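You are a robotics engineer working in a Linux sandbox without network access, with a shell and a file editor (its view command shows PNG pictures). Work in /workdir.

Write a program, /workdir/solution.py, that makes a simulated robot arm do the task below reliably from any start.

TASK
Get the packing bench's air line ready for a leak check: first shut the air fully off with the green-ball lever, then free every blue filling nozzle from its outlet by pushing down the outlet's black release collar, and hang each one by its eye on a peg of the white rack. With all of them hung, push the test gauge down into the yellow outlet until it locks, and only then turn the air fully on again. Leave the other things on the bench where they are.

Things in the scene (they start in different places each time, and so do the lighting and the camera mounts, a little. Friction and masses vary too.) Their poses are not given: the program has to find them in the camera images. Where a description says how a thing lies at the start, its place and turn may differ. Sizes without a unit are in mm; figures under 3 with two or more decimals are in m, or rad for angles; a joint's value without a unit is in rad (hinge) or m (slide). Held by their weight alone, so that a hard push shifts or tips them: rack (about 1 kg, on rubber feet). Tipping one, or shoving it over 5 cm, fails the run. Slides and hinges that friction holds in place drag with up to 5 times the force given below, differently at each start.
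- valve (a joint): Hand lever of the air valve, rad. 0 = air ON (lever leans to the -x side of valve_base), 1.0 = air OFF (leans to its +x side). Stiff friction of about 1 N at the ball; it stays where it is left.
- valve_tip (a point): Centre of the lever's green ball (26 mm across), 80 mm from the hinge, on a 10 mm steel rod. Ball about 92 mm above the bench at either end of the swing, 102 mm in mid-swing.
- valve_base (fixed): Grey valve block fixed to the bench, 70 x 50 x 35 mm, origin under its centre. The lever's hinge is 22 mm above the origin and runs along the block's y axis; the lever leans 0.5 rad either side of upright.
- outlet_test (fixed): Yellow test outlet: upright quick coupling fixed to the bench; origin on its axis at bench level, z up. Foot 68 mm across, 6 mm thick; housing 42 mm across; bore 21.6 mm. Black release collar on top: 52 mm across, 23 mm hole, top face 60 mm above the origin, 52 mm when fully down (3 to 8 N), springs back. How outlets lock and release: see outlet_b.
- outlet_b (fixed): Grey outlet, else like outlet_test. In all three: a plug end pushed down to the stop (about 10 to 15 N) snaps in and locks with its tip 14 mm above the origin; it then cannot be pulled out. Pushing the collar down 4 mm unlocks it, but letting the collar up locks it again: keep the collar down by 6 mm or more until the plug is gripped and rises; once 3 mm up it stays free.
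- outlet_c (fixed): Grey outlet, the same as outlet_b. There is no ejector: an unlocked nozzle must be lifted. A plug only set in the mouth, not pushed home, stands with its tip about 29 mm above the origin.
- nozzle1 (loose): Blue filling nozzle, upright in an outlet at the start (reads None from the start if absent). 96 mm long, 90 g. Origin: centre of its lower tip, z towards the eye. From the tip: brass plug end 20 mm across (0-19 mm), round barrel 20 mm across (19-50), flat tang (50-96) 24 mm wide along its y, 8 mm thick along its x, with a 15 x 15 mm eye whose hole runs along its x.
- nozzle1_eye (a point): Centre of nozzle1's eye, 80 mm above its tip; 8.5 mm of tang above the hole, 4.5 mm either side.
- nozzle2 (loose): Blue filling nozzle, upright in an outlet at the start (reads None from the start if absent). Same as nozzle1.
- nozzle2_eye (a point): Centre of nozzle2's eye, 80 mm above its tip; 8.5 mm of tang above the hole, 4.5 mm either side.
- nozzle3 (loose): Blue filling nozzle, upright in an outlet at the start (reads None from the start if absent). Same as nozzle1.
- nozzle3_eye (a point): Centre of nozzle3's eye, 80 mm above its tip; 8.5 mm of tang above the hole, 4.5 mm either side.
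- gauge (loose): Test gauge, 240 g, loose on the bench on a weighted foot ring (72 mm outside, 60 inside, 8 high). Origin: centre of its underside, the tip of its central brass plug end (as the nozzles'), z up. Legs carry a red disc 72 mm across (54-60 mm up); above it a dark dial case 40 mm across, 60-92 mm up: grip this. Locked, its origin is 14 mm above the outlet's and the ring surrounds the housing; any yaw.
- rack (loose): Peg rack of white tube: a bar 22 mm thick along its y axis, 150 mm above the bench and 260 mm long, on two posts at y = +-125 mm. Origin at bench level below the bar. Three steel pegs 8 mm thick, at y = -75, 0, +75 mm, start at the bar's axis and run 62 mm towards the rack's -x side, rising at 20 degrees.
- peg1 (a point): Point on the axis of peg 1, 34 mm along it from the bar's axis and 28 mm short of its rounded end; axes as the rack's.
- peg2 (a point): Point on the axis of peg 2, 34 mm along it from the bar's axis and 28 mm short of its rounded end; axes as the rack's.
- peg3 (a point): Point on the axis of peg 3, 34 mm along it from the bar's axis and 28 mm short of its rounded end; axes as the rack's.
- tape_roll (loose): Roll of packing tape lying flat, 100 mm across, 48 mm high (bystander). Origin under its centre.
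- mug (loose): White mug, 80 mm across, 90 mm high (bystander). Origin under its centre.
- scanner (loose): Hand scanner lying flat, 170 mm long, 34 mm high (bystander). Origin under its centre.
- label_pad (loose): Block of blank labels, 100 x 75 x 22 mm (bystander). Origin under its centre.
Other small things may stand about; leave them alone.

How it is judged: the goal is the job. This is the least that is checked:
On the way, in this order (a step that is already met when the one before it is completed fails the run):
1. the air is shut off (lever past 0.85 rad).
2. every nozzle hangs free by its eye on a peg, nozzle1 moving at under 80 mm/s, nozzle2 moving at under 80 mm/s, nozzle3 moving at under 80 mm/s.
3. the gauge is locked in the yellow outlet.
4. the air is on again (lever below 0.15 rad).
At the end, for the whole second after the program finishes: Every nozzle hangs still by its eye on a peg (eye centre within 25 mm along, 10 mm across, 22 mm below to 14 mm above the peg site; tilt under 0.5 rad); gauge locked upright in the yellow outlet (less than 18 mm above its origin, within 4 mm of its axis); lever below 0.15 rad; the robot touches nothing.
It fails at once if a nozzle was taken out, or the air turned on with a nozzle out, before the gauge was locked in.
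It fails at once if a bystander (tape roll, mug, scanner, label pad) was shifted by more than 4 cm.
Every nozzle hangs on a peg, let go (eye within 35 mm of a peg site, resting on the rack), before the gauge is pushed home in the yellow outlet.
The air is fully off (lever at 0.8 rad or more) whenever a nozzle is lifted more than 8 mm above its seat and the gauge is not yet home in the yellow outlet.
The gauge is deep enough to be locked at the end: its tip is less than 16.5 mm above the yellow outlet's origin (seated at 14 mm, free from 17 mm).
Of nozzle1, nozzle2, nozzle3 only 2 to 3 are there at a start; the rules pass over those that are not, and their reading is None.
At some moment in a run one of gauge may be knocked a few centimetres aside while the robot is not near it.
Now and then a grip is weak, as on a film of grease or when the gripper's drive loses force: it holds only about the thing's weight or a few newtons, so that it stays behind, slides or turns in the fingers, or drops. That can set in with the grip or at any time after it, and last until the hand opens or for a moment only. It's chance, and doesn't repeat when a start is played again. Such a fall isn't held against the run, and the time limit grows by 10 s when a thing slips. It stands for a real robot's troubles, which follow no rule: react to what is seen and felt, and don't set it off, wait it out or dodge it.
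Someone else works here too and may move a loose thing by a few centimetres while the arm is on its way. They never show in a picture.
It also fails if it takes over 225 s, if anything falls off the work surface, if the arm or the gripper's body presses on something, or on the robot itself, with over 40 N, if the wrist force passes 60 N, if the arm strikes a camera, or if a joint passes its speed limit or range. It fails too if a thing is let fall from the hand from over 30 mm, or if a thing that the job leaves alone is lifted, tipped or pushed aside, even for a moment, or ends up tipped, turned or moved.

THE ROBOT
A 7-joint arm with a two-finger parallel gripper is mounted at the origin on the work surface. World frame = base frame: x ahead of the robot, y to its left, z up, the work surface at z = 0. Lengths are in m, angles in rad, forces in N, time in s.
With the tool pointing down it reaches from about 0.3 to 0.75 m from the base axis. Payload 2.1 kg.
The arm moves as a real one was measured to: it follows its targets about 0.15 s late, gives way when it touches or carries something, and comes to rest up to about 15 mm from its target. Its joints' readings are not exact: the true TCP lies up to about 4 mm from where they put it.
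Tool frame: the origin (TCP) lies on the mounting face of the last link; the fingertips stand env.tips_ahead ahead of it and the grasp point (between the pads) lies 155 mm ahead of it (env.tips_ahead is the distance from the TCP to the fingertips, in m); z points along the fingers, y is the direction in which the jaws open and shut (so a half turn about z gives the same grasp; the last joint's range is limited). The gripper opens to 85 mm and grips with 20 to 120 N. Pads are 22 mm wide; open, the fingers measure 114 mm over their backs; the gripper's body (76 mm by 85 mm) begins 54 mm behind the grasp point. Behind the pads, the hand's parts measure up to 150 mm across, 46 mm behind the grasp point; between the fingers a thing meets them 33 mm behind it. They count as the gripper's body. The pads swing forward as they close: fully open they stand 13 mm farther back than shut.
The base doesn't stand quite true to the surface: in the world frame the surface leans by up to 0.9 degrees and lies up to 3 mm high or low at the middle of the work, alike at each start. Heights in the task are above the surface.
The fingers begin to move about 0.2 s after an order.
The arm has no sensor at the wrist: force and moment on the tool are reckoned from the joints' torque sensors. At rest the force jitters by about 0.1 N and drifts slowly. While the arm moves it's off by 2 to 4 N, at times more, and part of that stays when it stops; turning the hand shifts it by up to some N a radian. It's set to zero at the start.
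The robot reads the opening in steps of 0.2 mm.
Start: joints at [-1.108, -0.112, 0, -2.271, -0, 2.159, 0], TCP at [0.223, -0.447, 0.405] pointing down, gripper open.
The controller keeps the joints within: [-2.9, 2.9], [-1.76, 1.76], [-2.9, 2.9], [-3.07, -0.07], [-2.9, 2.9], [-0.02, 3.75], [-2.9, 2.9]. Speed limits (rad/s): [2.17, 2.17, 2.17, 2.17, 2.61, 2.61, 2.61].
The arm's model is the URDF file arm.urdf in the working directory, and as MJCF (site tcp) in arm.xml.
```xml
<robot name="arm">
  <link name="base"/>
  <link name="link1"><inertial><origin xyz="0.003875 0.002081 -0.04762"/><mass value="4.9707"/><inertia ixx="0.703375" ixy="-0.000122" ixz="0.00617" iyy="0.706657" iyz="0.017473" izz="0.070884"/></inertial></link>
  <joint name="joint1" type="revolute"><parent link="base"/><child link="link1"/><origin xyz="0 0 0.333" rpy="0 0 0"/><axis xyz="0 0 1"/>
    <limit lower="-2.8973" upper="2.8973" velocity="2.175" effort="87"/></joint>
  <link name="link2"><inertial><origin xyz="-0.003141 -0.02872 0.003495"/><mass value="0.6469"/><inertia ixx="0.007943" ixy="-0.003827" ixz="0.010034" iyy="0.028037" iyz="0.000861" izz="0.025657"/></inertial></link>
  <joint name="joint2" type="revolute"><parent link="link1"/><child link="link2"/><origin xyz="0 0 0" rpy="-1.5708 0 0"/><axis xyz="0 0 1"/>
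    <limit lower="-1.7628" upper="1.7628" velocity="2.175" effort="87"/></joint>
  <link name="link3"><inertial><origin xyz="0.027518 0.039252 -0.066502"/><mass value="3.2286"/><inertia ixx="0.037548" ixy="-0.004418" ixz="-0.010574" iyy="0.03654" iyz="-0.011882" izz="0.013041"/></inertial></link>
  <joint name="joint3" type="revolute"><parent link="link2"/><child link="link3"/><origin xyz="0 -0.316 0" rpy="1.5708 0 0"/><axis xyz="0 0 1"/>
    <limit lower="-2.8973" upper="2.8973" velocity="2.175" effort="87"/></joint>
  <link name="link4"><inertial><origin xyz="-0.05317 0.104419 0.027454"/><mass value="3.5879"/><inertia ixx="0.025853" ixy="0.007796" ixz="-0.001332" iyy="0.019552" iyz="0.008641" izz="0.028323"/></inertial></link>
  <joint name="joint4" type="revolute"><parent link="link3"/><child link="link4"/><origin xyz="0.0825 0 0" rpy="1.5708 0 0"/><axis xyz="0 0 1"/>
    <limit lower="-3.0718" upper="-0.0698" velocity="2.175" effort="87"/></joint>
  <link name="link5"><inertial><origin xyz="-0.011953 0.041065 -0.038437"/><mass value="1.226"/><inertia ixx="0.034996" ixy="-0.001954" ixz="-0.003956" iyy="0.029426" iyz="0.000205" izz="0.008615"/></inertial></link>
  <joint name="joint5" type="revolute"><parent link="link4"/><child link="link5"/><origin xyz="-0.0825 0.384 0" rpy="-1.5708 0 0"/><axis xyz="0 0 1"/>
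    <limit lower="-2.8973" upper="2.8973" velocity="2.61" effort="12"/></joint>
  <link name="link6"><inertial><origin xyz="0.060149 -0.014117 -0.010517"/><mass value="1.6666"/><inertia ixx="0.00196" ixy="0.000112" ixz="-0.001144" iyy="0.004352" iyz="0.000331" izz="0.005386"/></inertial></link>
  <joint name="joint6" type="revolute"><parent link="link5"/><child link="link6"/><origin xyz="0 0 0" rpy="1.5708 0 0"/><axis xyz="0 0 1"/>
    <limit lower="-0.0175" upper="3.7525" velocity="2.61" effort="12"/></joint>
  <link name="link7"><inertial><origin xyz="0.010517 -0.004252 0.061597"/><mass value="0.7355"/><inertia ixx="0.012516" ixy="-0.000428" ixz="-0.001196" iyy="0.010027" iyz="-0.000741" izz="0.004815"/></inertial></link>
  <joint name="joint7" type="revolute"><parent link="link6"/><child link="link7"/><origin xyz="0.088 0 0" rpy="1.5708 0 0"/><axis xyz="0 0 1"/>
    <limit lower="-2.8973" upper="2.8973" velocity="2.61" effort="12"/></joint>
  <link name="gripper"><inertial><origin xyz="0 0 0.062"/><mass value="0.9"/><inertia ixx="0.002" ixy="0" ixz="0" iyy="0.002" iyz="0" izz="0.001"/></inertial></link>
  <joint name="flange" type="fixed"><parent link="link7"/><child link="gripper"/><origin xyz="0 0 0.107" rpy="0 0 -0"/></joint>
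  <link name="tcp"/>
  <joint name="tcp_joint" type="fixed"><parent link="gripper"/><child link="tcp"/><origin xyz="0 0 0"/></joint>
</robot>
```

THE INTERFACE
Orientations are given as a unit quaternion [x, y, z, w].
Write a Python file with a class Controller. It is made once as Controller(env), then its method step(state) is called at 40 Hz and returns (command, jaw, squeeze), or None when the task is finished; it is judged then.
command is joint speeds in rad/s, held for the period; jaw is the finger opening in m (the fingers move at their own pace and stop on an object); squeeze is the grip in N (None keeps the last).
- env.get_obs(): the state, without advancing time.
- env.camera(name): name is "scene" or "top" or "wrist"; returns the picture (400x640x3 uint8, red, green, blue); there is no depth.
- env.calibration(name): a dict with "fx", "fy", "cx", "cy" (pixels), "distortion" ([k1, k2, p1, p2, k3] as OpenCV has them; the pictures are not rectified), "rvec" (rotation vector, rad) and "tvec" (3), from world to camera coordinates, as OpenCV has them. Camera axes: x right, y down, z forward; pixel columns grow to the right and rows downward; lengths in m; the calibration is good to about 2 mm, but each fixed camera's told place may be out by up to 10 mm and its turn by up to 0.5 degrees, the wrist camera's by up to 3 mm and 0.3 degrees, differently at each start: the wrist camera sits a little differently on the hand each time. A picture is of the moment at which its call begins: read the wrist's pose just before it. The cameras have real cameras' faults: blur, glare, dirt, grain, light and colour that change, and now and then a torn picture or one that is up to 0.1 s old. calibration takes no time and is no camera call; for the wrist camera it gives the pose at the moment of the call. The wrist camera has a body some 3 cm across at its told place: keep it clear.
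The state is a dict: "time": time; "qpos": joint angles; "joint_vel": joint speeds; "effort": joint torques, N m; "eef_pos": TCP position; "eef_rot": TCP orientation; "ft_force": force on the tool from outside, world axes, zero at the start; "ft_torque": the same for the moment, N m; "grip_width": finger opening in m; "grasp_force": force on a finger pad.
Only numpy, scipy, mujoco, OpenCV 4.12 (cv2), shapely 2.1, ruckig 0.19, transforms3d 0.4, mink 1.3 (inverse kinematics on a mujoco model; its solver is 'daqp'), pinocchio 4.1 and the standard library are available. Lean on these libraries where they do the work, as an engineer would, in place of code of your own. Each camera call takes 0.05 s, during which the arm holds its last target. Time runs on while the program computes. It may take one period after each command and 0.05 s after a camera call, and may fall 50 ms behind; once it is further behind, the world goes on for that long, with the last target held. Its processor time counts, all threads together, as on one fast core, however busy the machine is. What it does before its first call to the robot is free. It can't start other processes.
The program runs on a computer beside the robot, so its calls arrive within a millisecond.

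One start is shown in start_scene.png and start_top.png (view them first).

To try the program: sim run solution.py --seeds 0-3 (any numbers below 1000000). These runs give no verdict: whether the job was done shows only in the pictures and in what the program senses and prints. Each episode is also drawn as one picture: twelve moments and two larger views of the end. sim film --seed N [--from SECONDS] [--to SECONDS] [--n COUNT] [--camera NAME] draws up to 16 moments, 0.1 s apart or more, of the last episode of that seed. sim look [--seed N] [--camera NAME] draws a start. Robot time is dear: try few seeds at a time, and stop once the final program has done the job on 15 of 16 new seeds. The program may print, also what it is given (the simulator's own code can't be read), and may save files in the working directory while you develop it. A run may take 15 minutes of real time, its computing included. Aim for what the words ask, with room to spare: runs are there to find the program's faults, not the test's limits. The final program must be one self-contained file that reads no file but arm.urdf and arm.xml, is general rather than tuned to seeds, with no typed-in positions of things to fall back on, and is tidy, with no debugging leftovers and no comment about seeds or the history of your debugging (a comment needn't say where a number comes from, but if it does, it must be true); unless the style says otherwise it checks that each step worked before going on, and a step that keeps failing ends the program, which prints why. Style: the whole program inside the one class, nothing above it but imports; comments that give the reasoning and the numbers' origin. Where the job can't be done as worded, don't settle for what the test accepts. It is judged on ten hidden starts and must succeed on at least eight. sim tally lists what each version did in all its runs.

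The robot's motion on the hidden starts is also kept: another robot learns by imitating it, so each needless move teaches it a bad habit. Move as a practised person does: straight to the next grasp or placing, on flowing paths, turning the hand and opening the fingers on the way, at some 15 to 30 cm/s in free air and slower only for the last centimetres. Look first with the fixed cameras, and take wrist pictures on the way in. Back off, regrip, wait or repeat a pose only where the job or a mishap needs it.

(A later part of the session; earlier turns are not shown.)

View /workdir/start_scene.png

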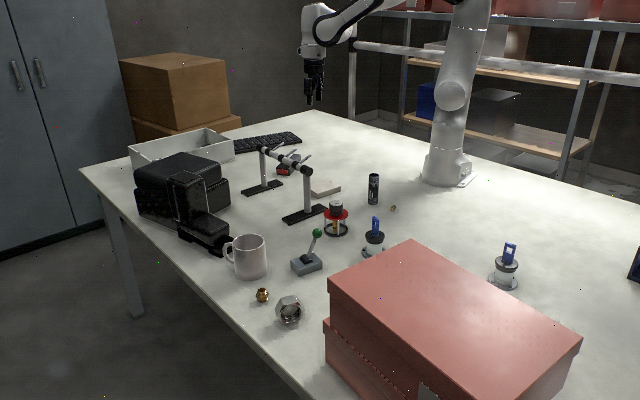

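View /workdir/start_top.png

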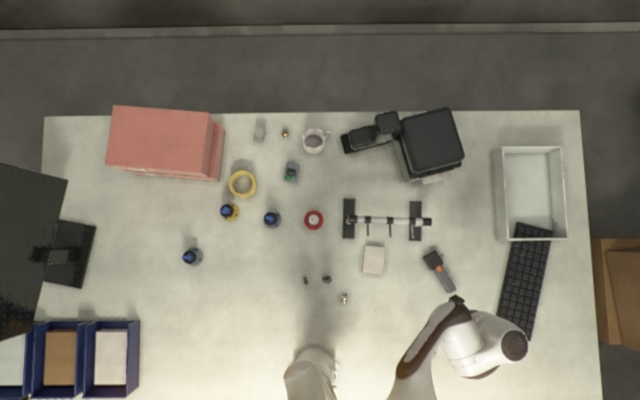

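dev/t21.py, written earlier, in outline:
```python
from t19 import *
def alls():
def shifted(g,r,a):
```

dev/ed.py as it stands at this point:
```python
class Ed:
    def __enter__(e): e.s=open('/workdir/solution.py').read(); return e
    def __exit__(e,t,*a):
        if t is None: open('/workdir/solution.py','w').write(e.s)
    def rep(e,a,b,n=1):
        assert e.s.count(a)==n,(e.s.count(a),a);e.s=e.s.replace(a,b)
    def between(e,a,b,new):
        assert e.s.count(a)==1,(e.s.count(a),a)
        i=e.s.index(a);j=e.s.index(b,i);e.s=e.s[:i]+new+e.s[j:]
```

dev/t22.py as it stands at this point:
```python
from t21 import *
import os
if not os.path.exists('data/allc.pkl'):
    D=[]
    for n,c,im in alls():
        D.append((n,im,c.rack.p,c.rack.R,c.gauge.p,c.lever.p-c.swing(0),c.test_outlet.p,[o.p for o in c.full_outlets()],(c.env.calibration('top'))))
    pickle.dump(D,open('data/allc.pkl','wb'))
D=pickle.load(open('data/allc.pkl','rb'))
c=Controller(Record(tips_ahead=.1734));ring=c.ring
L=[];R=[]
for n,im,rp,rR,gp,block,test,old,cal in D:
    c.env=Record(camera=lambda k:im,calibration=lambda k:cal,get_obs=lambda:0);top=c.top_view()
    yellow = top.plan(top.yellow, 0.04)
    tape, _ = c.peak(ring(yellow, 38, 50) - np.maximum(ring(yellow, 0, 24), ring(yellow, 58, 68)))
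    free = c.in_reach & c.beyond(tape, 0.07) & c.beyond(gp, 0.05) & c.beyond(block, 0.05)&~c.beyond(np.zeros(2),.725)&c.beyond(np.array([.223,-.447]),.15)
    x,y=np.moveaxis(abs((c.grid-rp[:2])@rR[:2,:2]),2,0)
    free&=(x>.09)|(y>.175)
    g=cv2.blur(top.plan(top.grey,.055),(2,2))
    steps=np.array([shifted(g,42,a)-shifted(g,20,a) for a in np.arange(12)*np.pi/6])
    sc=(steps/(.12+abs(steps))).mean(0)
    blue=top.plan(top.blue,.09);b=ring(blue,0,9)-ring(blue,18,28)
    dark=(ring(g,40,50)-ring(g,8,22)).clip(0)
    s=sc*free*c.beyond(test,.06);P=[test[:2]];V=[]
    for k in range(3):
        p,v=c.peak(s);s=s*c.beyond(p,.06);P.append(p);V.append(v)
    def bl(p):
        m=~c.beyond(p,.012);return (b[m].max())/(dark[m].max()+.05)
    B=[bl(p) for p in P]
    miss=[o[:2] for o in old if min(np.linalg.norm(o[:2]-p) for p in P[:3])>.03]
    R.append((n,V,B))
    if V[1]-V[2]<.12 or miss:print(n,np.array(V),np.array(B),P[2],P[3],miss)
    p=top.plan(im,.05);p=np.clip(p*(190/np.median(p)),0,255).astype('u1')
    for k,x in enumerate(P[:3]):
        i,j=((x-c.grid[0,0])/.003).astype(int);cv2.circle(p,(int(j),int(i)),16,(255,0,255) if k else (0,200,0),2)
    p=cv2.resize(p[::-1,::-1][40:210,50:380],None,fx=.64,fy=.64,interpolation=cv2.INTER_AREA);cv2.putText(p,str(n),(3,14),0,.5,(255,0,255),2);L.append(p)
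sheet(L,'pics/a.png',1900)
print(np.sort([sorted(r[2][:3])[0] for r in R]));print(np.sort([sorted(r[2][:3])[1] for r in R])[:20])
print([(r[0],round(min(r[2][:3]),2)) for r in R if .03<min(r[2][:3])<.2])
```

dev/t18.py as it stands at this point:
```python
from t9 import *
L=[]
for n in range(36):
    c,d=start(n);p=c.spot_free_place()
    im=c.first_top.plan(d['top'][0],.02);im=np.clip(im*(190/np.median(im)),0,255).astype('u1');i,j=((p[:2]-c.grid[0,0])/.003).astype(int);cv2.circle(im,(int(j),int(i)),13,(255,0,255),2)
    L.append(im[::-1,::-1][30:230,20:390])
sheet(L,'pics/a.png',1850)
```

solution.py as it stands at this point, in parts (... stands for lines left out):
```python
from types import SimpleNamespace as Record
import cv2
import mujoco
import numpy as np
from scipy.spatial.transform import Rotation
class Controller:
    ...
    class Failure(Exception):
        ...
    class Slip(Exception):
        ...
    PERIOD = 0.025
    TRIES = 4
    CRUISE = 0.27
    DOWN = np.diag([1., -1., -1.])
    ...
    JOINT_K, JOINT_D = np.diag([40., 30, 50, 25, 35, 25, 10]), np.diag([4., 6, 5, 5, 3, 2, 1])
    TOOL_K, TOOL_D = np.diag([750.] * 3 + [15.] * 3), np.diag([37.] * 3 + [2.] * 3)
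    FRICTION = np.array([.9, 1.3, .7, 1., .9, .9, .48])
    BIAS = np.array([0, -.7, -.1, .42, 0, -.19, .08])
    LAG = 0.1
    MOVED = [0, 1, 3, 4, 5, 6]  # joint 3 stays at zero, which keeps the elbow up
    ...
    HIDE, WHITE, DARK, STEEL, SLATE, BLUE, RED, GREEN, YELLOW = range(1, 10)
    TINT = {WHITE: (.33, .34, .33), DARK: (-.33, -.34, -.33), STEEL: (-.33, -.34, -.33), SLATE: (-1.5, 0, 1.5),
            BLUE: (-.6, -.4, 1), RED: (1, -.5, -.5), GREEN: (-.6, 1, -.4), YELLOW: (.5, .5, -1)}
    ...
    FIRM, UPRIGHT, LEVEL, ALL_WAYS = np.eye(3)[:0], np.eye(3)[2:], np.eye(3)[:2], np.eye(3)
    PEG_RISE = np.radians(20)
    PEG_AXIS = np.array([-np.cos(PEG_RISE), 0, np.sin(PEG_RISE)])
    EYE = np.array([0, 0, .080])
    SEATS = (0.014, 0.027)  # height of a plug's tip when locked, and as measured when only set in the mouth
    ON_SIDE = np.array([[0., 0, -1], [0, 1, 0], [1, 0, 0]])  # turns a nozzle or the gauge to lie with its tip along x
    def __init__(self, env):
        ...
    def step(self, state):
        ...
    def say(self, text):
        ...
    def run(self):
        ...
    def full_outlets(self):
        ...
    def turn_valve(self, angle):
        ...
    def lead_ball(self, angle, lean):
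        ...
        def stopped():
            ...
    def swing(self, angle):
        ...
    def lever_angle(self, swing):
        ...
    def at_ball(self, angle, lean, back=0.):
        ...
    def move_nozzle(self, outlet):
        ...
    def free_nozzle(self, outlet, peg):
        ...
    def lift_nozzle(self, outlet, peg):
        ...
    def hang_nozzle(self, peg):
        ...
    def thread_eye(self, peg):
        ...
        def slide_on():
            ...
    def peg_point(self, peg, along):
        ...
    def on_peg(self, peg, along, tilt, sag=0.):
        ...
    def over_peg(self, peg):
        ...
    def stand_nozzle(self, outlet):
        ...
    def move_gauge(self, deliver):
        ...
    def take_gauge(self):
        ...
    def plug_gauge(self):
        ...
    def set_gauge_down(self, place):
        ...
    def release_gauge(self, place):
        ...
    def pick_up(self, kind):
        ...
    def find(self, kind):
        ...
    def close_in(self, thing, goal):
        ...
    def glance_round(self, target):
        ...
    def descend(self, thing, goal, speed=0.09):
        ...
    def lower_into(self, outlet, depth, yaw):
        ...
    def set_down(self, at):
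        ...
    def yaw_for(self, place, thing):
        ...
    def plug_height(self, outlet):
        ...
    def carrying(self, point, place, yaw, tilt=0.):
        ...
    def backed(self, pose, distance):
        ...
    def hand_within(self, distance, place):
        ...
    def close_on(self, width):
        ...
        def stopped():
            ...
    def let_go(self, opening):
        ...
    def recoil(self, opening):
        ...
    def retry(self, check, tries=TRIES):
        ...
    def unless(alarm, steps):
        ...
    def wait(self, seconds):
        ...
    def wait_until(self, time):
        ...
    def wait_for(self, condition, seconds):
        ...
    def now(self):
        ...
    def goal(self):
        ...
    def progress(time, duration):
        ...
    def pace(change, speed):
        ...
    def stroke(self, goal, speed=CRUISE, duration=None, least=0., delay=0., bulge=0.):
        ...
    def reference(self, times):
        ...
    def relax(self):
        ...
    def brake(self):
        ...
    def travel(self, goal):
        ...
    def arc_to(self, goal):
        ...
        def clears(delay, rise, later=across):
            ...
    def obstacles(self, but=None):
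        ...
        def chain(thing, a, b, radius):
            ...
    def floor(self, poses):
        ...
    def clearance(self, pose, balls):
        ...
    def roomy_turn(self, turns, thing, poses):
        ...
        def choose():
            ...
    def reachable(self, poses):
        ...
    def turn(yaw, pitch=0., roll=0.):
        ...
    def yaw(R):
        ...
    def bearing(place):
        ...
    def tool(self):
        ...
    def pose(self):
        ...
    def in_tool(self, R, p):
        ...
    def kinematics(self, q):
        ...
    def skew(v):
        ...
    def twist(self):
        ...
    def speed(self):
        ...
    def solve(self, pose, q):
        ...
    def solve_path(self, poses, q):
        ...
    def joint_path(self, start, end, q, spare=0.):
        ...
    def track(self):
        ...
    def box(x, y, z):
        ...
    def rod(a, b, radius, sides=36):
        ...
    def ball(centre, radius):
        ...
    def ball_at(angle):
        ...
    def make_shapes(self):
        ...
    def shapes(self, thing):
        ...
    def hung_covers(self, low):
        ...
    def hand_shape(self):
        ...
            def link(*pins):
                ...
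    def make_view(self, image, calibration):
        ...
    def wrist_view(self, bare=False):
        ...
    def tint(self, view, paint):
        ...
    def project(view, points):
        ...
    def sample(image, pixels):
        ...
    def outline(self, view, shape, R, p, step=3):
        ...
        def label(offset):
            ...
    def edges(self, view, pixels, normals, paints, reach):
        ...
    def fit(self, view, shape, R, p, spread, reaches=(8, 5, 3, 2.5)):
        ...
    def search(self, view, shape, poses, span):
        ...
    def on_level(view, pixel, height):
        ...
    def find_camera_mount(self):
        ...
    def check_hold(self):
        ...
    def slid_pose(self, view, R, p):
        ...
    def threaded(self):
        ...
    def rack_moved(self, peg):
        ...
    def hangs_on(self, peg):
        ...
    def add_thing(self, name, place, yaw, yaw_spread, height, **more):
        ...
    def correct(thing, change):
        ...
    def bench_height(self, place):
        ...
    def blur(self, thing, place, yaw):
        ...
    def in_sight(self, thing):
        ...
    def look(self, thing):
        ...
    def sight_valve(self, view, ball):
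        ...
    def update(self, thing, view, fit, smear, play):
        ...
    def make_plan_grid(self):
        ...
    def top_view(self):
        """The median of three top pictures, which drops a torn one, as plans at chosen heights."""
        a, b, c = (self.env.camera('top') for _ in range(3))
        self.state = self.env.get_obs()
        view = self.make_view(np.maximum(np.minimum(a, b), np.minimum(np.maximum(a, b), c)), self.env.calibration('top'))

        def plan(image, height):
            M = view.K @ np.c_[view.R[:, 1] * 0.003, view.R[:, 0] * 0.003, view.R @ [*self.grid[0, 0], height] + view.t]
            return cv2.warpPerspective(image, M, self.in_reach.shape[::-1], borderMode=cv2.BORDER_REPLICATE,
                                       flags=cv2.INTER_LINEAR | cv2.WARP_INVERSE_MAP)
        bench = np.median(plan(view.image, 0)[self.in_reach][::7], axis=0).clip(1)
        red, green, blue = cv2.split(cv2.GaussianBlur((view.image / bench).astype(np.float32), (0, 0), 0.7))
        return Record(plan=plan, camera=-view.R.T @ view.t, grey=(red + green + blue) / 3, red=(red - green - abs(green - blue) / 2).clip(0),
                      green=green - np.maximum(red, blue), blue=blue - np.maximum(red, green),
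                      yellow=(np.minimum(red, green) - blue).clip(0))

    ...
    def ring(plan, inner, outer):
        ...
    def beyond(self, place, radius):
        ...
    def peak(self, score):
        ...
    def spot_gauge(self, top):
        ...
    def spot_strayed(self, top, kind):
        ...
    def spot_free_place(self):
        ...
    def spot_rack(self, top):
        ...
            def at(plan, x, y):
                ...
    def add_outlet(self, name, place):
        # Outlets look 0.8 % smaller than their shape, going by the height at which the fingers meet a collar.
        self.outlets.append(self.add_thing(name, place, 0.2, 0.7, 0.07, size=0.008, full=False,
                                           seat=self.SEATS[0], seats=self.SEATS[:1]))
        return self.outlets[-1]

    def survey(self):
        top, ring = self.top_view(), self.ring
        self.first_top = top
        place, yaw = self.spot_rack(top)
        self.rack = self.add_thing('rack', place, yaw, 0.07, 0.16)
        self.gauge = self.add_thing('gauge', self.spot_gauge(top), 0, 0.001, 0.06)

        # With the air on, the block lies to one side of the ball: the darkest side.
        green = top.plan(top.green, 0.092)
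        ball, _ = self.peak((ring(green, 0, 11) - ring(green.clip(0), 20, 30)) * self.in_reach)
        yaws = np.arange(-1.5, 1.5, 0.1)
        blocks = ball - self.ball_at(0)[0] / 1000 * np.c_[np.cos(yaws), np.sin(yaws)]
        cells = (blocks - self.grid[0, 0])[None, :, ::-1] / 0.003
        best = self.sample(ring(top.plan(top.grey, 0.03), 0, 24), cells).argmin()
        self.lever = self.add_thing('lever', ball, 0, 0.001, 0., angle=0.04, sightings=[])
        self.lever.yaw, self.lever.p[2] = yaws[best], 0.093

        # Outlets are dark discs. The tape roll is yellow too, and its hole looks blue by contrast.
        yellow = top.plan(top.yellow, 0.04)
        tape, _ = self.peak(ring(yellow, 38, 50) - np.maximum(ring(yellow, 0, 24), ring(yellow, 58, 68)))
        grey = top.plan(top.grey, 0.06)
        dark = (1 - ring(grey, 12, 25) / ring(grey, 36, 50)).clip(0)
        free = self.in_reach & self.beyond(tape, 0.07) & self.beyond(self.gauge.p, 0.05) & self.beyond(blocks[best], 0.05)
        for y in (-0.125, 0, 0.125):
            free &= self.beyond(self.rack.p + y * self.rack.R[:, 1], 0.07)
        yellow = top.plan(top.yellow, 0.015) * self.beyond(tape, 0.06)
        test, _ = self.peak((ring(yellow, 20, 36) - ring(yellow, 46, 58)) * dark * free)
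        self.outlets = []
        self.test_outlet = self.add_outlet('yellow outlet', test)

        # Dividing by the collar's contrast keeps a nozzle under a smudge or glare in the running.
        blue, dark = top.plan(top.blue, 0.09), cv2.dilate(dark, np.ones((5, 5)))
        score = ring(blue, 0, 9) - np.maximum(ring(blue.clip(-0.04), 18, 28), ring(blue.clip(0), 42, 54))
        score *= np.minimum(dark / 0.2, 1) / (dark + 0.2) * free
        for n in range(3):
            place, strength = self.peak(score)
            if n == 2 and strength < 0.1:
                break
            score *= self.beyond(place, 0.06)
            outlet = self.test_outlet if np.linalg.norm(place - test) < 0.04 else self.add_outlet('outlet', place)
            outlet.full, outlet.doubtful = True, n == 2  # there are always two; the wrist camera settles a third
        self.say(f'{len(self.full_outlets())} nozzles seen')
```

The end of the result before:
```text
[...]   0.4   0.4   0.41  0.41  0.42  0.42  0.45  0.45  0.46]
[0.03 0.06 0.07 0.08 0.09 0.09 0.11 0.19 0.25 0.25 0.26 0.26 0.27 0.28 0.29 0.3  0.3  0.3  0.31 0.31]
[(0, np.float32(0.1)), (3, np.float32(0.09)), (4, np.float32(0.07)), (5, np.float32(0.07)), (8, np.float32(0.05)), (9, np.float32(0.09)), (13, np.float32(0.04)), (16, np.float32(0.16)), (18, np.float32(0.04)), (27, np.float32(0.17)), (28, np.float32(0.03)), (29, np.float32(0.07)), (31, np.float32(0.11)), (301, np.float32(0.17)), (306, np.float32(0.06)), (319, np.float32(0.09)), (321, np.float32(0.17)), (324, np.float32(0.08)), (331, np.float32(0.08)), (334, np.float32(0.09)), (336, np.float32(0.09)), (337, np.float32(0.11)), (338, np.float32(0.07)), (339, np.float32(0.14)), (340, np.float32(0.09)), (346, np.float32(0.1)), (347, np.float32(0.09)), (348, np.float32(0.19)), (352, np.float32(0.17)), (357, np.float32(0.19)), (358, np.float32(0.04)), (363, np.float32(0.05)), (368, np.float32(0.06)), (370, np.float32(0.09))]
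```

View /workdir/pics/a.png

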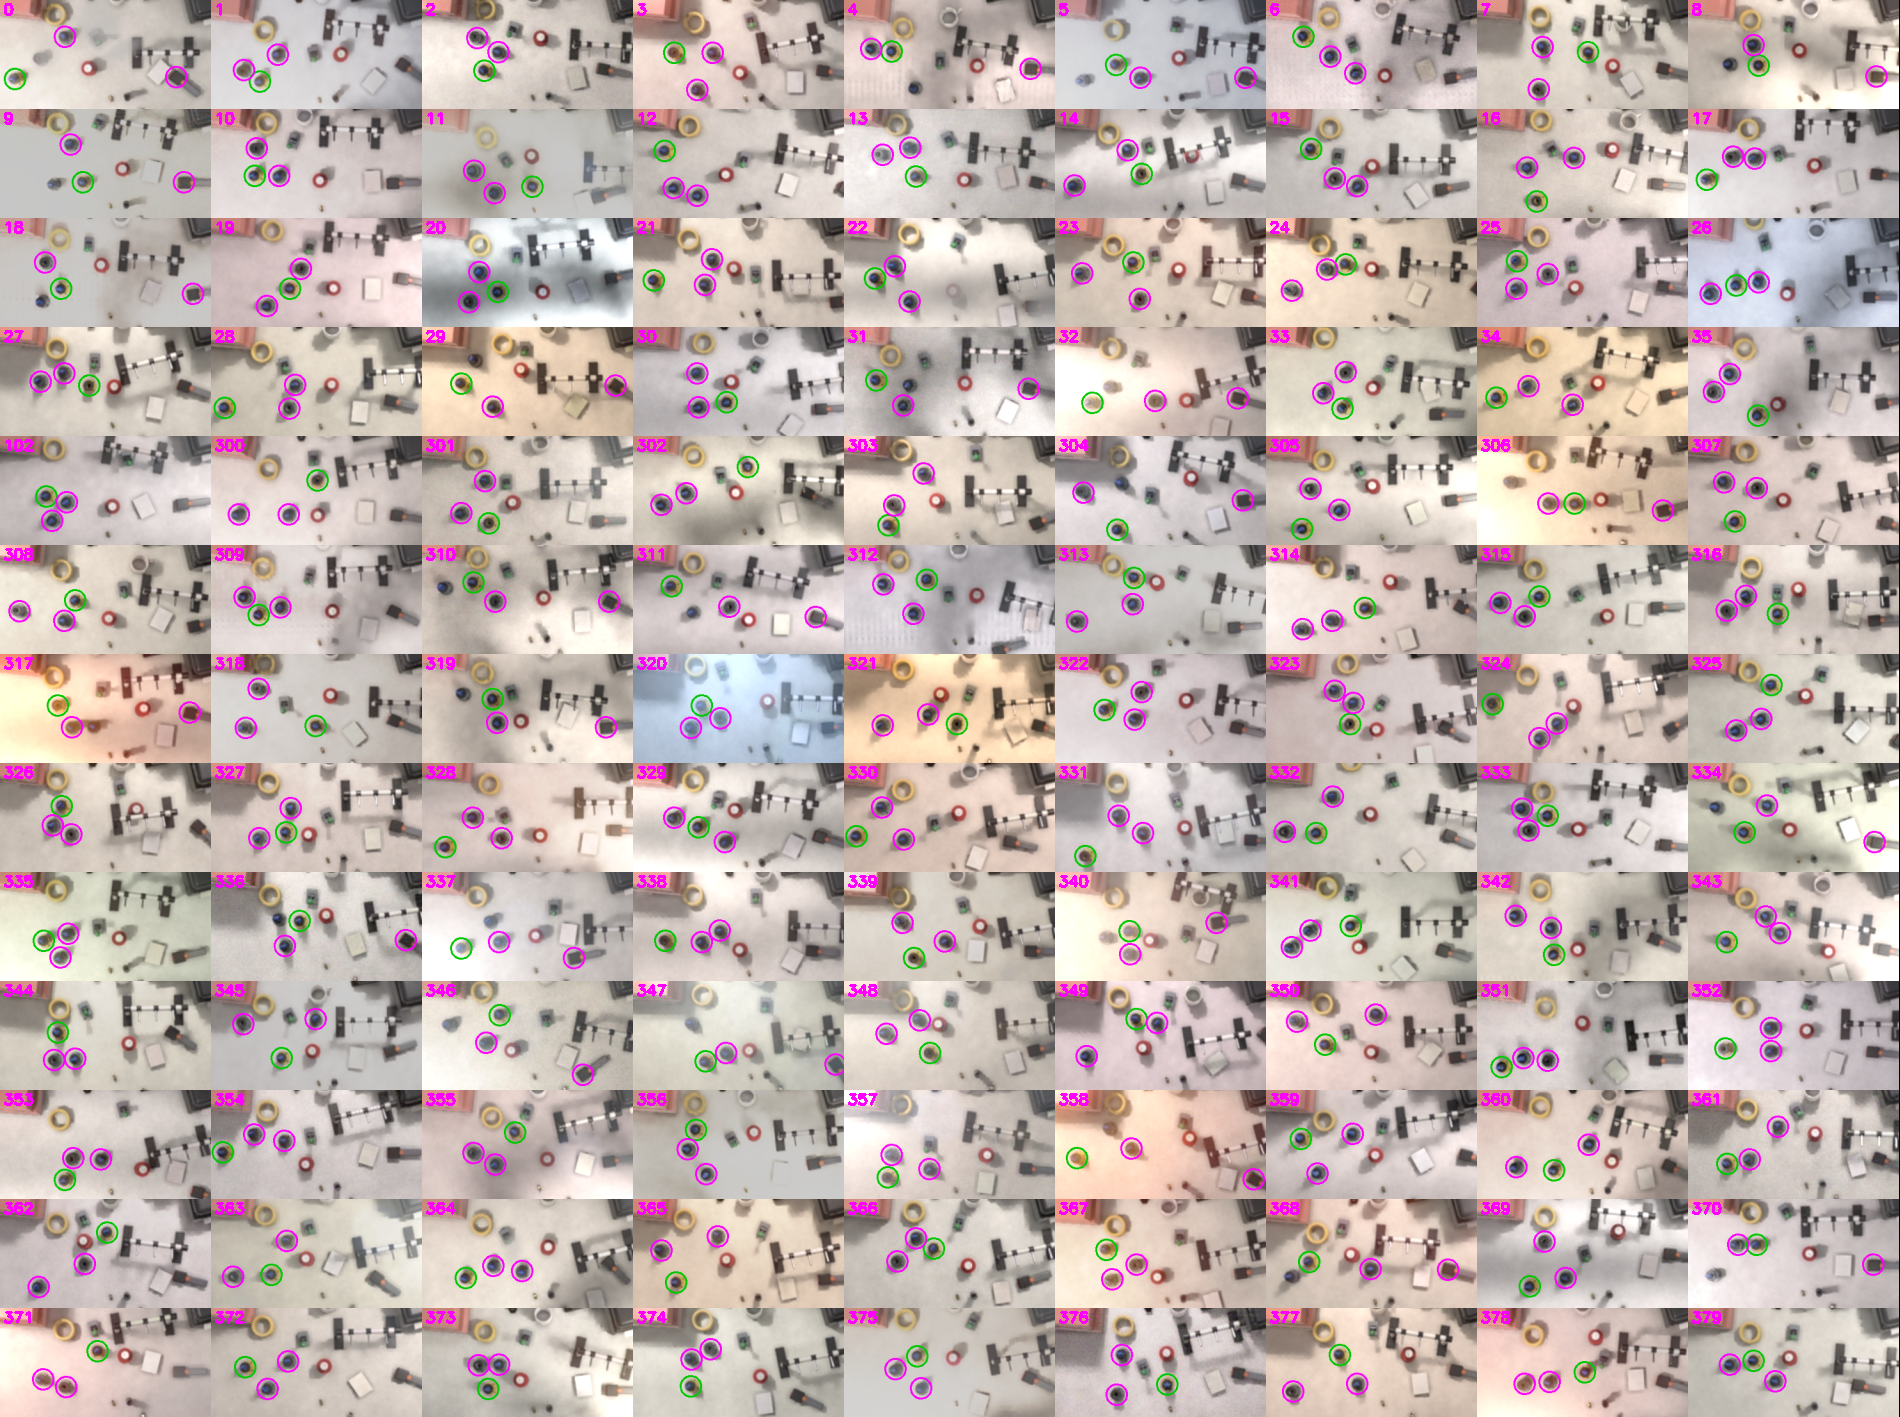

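```bash
cd /workdir && cat > dev/t23.py <<'E'
from t21 import *
D=pickle.load(open('data/allc.pkl','rb'))
c=Controller(Record(tips_ahead=.1734));ring=c.ring
L=[];R=[];far=0
for n,im,rp,rR,gp,block,test,old,cal in D:
    c.env=Record(camera=lambda k:im,calibration=lambda k:cal,get_obs=lambda:0);top=c.top_view()
    yellow = top.plan(top.yellow, 0.04)
    tape, _ = c.peak(ring(yellow, 38, 50) - np.maximum(ring(yellow, 0, 24), ring(yellow, 58, 68)))
    free = c.in_reach & c.beyond(tape, 0.07) & c.beyond(gp, 0.05) & c.beyond(block, 0.05)
    x,y=np.moveaxis(abs((c.grid-rp[:2])@rR[:2,:2]),2,0)
    free&=(x>.09)|(y>.175)
    g=cv2.blur(top.plan(top.grey,.055),(2,2))
    steps=np.array([shifted(g,42,a)-shifted(g,20,a) for a in np.arange(12)*np.pi/6])
    sc=(steps/(.12+abs(steps))).mean(0)
    s=(sc-(np.linalg.norm(c.grid-test[:2],axis=2)-.3).clip(0))*free*c.beyond(test,.06);P=[test[:2]];V=[]
    for k in range(3):
        p,v=c.peak(s);s=s*c.beyond(p,.06);P.append(p);V.append(v)
    far=max(far,*[np.linalg.norm(p-test[:2]) for p in P[:3]])
    f=im.astype('f4');hi,lo=top.plan(f,.085),top.plan(f,.055)
    def bl(p):
        d=np.linalg.norm(c.grid-p,axis=2)
        c0=np.median(lo[(d>.012)&(d<.024)],0);c1=np.percentile(lo[(d>.04)&(d<.06)],70,0)
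        u=(cv2.blur(hi,(3,3))[d<.012]-c0)/(c1-c0).mean()
        return (u[:,2]-u[:,:2].mean(1)).max(),(c0[0]-c0[2])/(c1-c0).mean()
    B=np.array([bl(p) for p in P[:3]])
    miss=[o[:2] for o in old if min(np.linalg.norm(o[:2]-p) for p in P[:3])>.03]
    R.append((n,V,B))
    if V[1]-V[2]<.08 or miss:print(n,np.array(V),P[2],P[3],miss)
    p0=top.plan(im,.07);p0=np.clip(p0*(190/np.median(p0)),0,255).astype('u1')
    for x,b in zip(P,B):
        i,j=((x-c.grid[0,0])/.003).astype(int);q=cv2.resize(p0[i-14:i+15,j-14:j+15],(72,72),interpolation=cv2.INTER_CUBIC);q=np.vstack([q,np.full((14,72,3),255,'u1')])
        cv2.putText(q,'%d %d %d'%(n%100,*(b*100)),(0,83),0,.36,(0,0,0),1);L.append((b[0],q))
print(far)
L.sort(key=lambda a:a[0]);sheet([q for _,q in L[:200]],'pics/a.png',1900)
E
python3 dev/t23.py
```

View /workdir/pics/a.png

```text
0 [0.75 0.62 0.57] [0.5  0.36] [0.47 0.09] []
8 [0.8  0.78 0.73] [0.48 0.36] [ 0.74 -0.03] []
11 [0.75 0.71 0.65] [0.49 0.31] [ 0.37 -0.27] []
22 [0.81 0.75 0.7 ] [0.55 0.31] [0.65 0.2 ] []
23 [0.8  0.76 0.71] [0.52 0.42] [ 0.49 -0.01] []
30 [0.81 0.79 0.72] [0.4  0.24] [ 0.73 -0.05] []
300 [0.82 0.7  0.68] [0.41 0.42] [0.45 0.01] []
302 [0.8  0.66 0.58] [0.46 0.41] [ 0.34 -0.05] []
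306 [0.79 0.73 0.66] [0.56 0.39] [ 0.35 -0.08] []
317 [0.74 0.73 0.56] [0.44 0.11] [0.68 0.23] [array([ 0.43, -0.25])]
321 [0.79 0.75 0.69] [0.44 0.37] [ 0.44 -0.36] []
339 [0.81 0.78 0.51] [0.54 0.28] [ 0.49 -0.13] [array([ 0.41, -0.38])]
340 [0.73 0.68 0.63] [0.47 0.3 ] [0.44 0.05] []
345 [0.79 0.75 0.7 ] [0.58 0.4 ] [0.72 0.05] []
346 [0.75 0.72 0.68] [0.58 0.42] [0.47 0.08] []
347 [0.73 0.67 0.62] [0.57 0.27] [ 0.42 -0.03] []
349 [0.82 0.8  0.77] [0.43 0.4 ] [ 0.72 -0.1 ] []
358 [0.78 0.63 0.43] [0.6  0.29] [0.68 0.21] [array([ 0.48, -0.42])]
362 [0.8  0.69 0.65] [0.37 0.37] [ 0.41 -0.29] []
367 [0.79 0.78 0.7 ] [0.4  0.28] [0.43 0.02] [array([ 0.44, -0.38])]
370 [0.79 0.76 0.7 ] [0.43 0.42] [ 0.54 -0.07] []
0.4392413914921956
```

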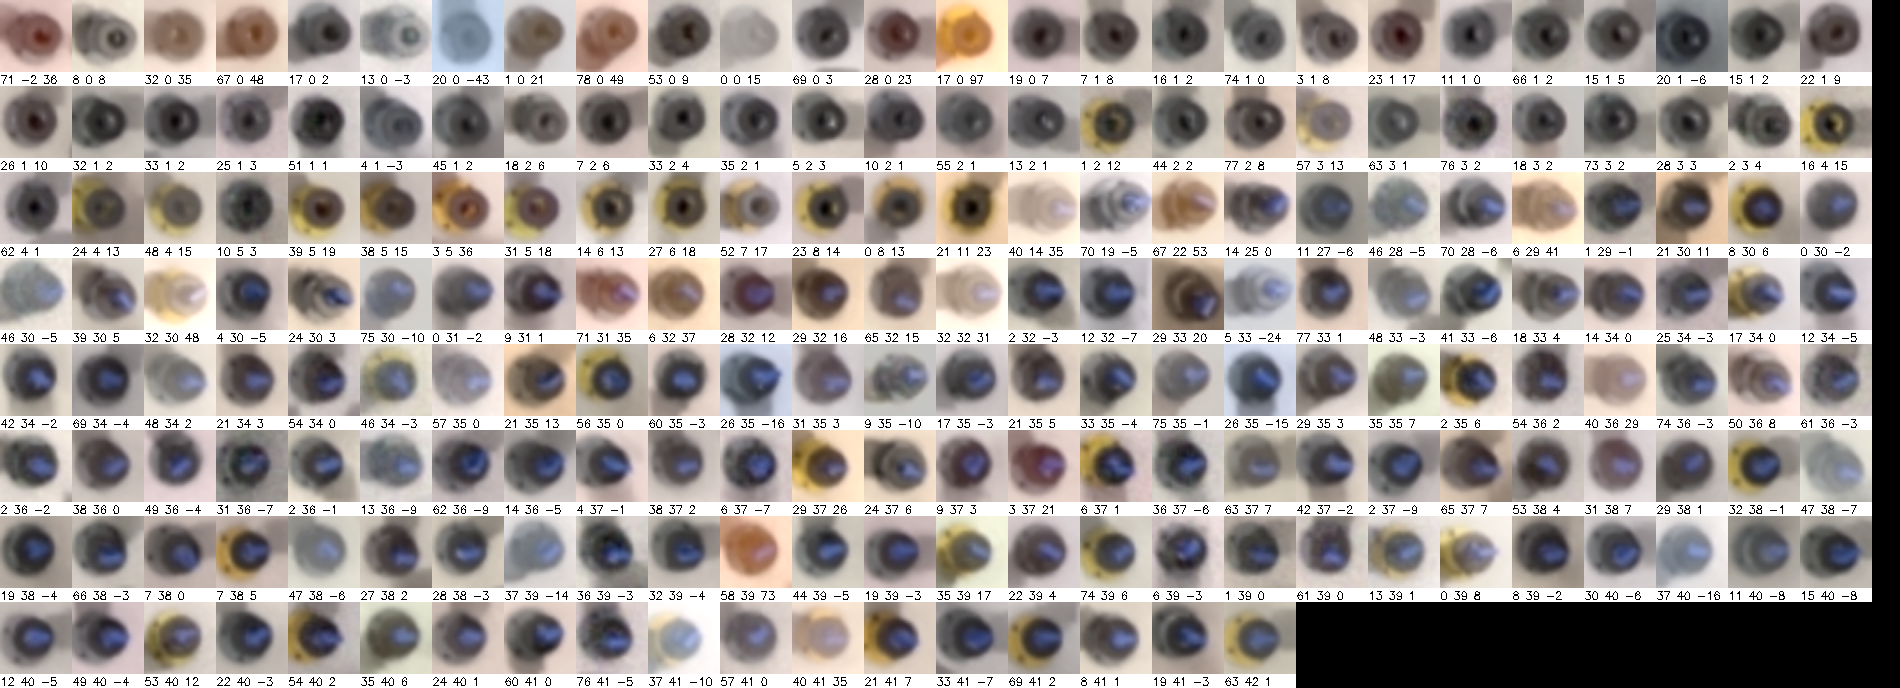

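```bash
cd /workdir && cp solution.py dev/sol_v10.py && python3 - <<'E'
import sys;sys.path.insert(0,'dev')
from ed import Ed
s=open('solution.py').read()
i=s.index("        # Outlets are dark discs. The tape roll")
s=s[:i]+'''        self.spot_outlets(top, blocks[best])
        self.say(f'{len(self.full_outlets())} nozzles seen')

    def spot_outlets(self, top, block):
        """Outlets are dark discs: the one with a yellow foot, and the two that best stand out on all sides."""
        ring, yellow = self.ring, top.plan(top.yellow, 0.04)
        tape, _ = self.peak(ring(yellow, 38, 50) - np.maximum(ring(yellow, 0, 24), ring(yellow, 58, 68)))
        x, y = np.abs((self.grid - self.rack.p[:2]) @ self.rack.R[:2, :2]).transpose(2, 0, 1)
        free = self.in_reach & ((x > 0.09) | (y > 0.175))
        free &= self.beyond(tape, 0.07) & self.beyond(self.gauge.p, 0.05) & self.beyond(block, 0.05)

        grey = top.plan(top.grey, 0.06)
        dark = (1 - ring(grey, 12, 25) / ring(grey, 36, 50)).clip(0)
        yellow = top.plan(top.yellow, 0.015) * self.beyond(tape, 0.06)  # the tape roll is yellow too
        test, _ = self.peak((ring(yellow, 20, 36) - ring(yellow, 46, 58)) * dark * free)

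        grey = cv2.blur(top.plan(top.grey, 0.055), (2, 2))
        cells = (self.grid - self.grid[0, 0])[..., ::-1] / 0.003
        score = 0
        for angle in np.arange(12) * np.pi / 6:
            inside, outside = (self.sample(grey, cells + self.turn(angle)[:2, 0] * mm / 3) for mm in (20, 42))
            score += (outside - inside) / (0.12 + np.abs(outside - inside)) / 12
        # The scanner's head is dark and roundish as well, so the discs nearer the yellow outlet are preferred.
        score = (score - (np.linalg.norm(self.grid - test, axis=2) - 0.3).clip(0)) * free * self.beyond(test, 0.06)
        discs = []
        for _ in range(4):
            place, strength = self.peak(score)
            score *= self.beyond(place, 0.06)
            discs.append((strength + min(self.blueness(top, place), 0.25), place))
        discs.sort(key=lambda disc: -disc[0])

        self.test_outlet = self.add_outlet('yellow outlet', test)
        self.outlets = [self.test_outlet] + [self.add_outlet('outlet', place) for _, place in discs[:2]]
        # There are always two nozzles; the wrist camera settles a third. In sample pictures empty
        # outlets scored up to 0.11 and full ones from 0.14.
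        for n, outlet in enumerate(sorted(self.outlets, key=lambda o: -self.blueness(top, o.p))):
            outlet.full, outlet.doubtful = n < 2 or self.blueness(top, outlet.p) > 0.12, n == 2

    def blueness(self, top, place):
        """How much bluer than its collar an outlet's top is, as a share of the contrast that glare leaves there."""
        radius = np.linalg.norm(self.grid - place[:2], axis=2)
        low, high = (top.plan(top.image, height) for height in (0.055, 0.085))
        collar = np.median(low[(radius > 0.012) & (radius < 0.024)], axis=0)
        bench = np.percentile(low[(radius > 0.04) & (radius < 0.06)], 70, axis=0)
        tang = cv2.blur(high, (3, 3))[radius < 0.012] - collar
        return (tang @ (-0.5, -0.5, 1)).max() / max((bench - collar).mean(), 10)
'''
open('solution.py','w').write(s)
with Ed() as e:
    e.rep('''        self.outlets.append(self.add_thing(name, place, 0.2, 0.7, 0.07, size=0.008, full=False,
                                           seat=self.SEATS[0], seats=self.SEATS[:1]))
        return self.outlets[-1]
''','''        return self.add_thing(name, place, 0.2, 0.7, 0.07, size=0.008, seat=self.SEATS[0], seats=self.SEATS[:1])
''')
    e.rep('''        return Record(plan=plan, camera=-view.R.T @ view.t, grey=(red + green + blue) / 3, red=(red - green - abs(green - blue) / 2).clip(0),
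                      green=green - np.maximum(red, blue), blue=blue - np.maximum(red, green),
                      yellow=(np.minimum(red, green) - blue).clip(0))''','''        return Record(plan=plan, camera=-view.R.T @ view.t, image=view.image, grey=(red + green + blue) / 3,
                      red=(red - green - abs(green - blue) / 2).clip(0), green=green - np.maximum(red, blue),
                      blue=blue - np.maximum(red, green), yellow=(np.minimum(red, green) - blue).clip(0))''')
    e.rep("self.lever.p[2] = yaws[best], 0.093\n\n        self.spot","self.lever.p[2] = yaws[best], 0.093\n        self.spot")
E
cat > dev/t24.py <<'E'
from t21 import *
import time
D={d[0]:d for d in pickle.load(open('data/allc.pkl','rb'))};L=[];t=time.time()
for n,c,im in alls():
    old=D[n][7];new=[o.p for o in c.full_outlets()]
    if len(old)!=len(new) or any(min(np.linalg.norm(o[:2]-p[:2]) for p in new)>.025 for o in old):print(n,[o[:2] for o in old],[o[:2] for o in new])
    p=c.first_top.plan(im,.05);p=np.clip(p*(190/np.median(p)),0,255).astype('u1')
    for x in c.outlets:
        i,j=((x.p[:2]-c.grid[0,0])/.003).astype(int);cv2.circle(p,(int(j),int(i)),17,(0,0,255) if x.full else (255,0,255),2)
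        if x is c.test_outlet:cv2.circle(p,(int(j),int(i)),21,(0,200,0),2)
    p=cv2.resize(p[::-1,::-1][40:210,50:380],None,fx=.64,fy=.64,interpolation=cv2.INTER_AREA);cv2.putText(p,str(n),(3,14),0,.5,(255,0,255),2);L.append(p)
sheet(L,'pics/a.png',1900);print((time.time()-t)/117)
E
python3 dev/t24.py
```

View /workdir/pics/a.png

```text
317 [array([0.44, 0.11]), array([ 0.43, -0.25])] [array([0.44, 0.22]), array([0.44, 0.11])]
321 [array([0.49, 0.16]), array([0.44, 0.37])] [array([0.45, 0.02]), array([0.49, 0.16]), array([0.44, 0.37])]
339 [array([0.45, 0.08]), array([0.55, 0.29]), array([ 0.41, -0.38])] [array([0.45, 0.08]), array([0.54, 0.28])]
358 [array([0.6 , 0.31]), array([ 0.48, -0.42])] [array([0.46, 0.45]), array([0.5 , 0.19]), array([0.6 , 0.29])]
367 [array([0.54, 0.31]), array([ 0.44, -0.38])] [array([0.54, 0.31]), array([0.4 , 0.28])]
370 [array([0.56, 0.23]), array([0.42, 0.44]), array([0.56, 0.33])] [array([0.56, 0.23]), array([0.56, 0.31]), array([0.43, 0.42])]
0.6671064063015147
```

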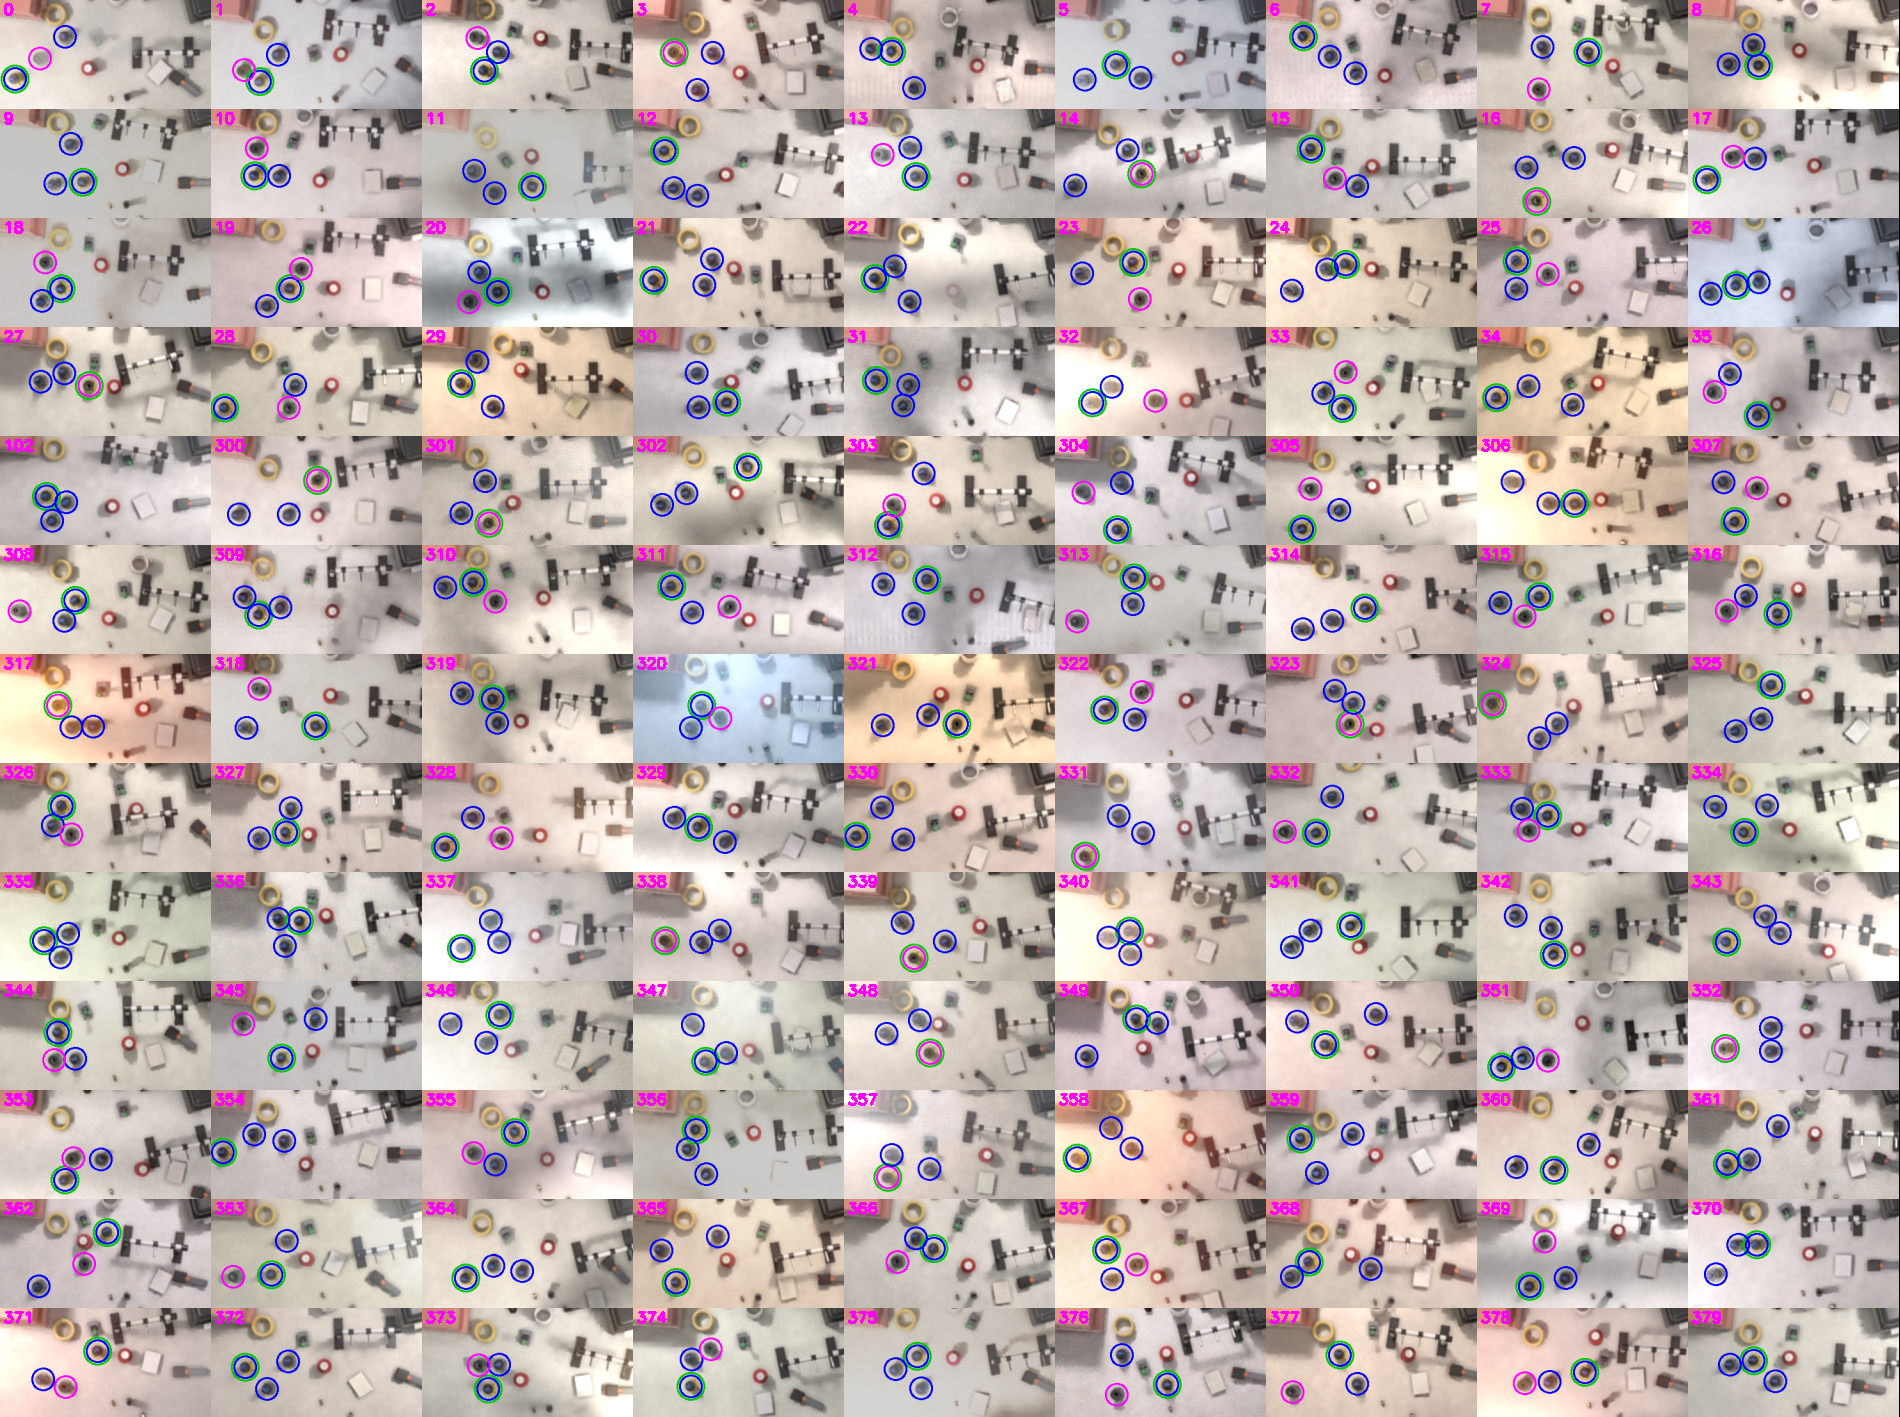

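```bash
cd /workdir && cat > dev/t25.py <<'E'
from t21 import *
D={d[0]:d for d in pickle.load(open('data/allc.pkl','rb'))};X=[];E=[]
for n,c,im in alls():
    for o in c.full_outlets():
        if o is c.test_outlet:continue
        for p in D[n][7]:
            if np.linalg.norm(p[:2]-o.p[:2])<.04:X.append(o.p[:2]-c.first_top.camera[:2]);E.append(p[:2]-o.p[:2])
    if n==321:print([c.blueness(c.first_top,o.p) for o in c.outlets])
X=np.array(X);E=np.array(E);k=(X*E).sum()/(X*X).sum();print(k*1430,E.mean(0)*1e3,(E-k*X).std(0)*1e3,abs(E-k*X).max(0)*1e3)
E
python3 dev/t25.py; cat dev/wrap.py
```

```text
[np.float64(0.12033195020746888), np.float64(0.3113448962183679), np.float64(0.34394904458598724)]
24.90184095738595 [-0.86  4.67] [2.61 5.27] [ 9.19 16.47]


import pickle, os, time, copy, traceback
Base = Controller
class Controller(Base):
    def __init__(s, env):
        super().__init__(env); s.LOG=[]; s.PICS=[]; s.FITS=[]; s.MSG=[]; s.LOOKS=[]
    def say(s,t): s.MSG.append((s.now,t)); super().say(t)
    def wrist_view(s,*a,**k):
        v=yield from super().wrist_view(*a,**k); v.n=v.from_tool.n=len(s.PICS); v.time=s.now; v.width=s.state['grip_width'];  s.PICS.append(v); return v
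    def fit(s,view,shape,R,p,*a,**k):
        f=yield from super().fit(view,shape,R,p,*a,**k); s.FITS.append(Record(n=view.n,tool=not hasattr(view,'from_tool'),R0=R,p0=p,fit=f,shape=shape,t=s.now)); return f
    def look(s,thing,*a,**k):
        b=copy.copy(thing); k0=len(s.FITS); ok=yield from super().look(thing,*a,**k)
        s.LOOKS.append(Record(t=s.now,n=len(s.PICS)-1,ok=ok,fit=s.FITS[k0].fit if len(s.FITS)>k0 else None,before=b,after=copy.copy(thing),squint=s.lens.copy(),shared=s.bench.copy(),sd=np.sqrt(np.diag(s.covariance))[thing.index])); return ok
    def check_hold(s):
        r=yield from super().check_hold(); h=s.held; pt=s.EYE if h.shape is s.NOZZLE else np.zeros(3); f=s.FITS[-1].fit
        s.say('   hold %s pitch %.2f shift %.1f good %.2f'%(np.round((h.p+h.R@pt)*1e3,1).tolist(),np.arctan2(h.R[0,2],-h.R[2,2]),r*1e3,f.good if f else 0)); return r
    def close_on(s,w):
        z=s.pose()[2]; o=min(s.outlets,key=lambda o:np.linalg.norm(o.p-s.pose()[:3])); r=yield from super().close_on(w)
        s.say('   grip %.1f mm %.0f N, z over outlet %.1f'%(s.state['grip_width']*1e3,s.state['grasp_force'],(z-o.p[2])*1e3)); return r
    def step(s,st):
        t=time.process_time()
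        if len(s.PICS)>1: s.PICS[-2].tints.clear()
        try: r=super().step(st)
        except Exception: print(traceback.format_exc()); r=None
        if r is None or st['time']>150:
            for v in s.PICS:
                v.tints.clear(); v.image=cv2.imencode('.png',v.image,[cv2.IMWRITE_PNG_COMPRESSION,1])[1]; v.mask=cv2.imencode('.png',v.mask)[1]; v.from_tool.image=v.from_tool.mask=None
            imgs=[v.image for v in s.PICS]
            for v in s.PICS: v.image=None
            for k in range(0,len(imgs),70): pickle.dump(imgs[k:k+70],open('data/run_%d_%d.img'%(os.getpid(),k//70),'wb'))
            pickle.dump(dict(log=s.LOG,pics=s.PICS,fits=s.FITS,msg=s.MSG,looks=s.LOOKS,mount=s.mount),open('data/run_%d.pkl'%os.getpid(),'wb')); print('dump',os.getpid()); return None
        s.LOG.append(dict(st=st,t=s.now,pose=s.pose(),ref=s.reference(np.array([s.now-s.LAG]))[0],cmd=r[0],jaw=r[1],cpu=time.process_time()-t,push=s.push_now.copy(),I=s.integral.copy()))
        return r
```

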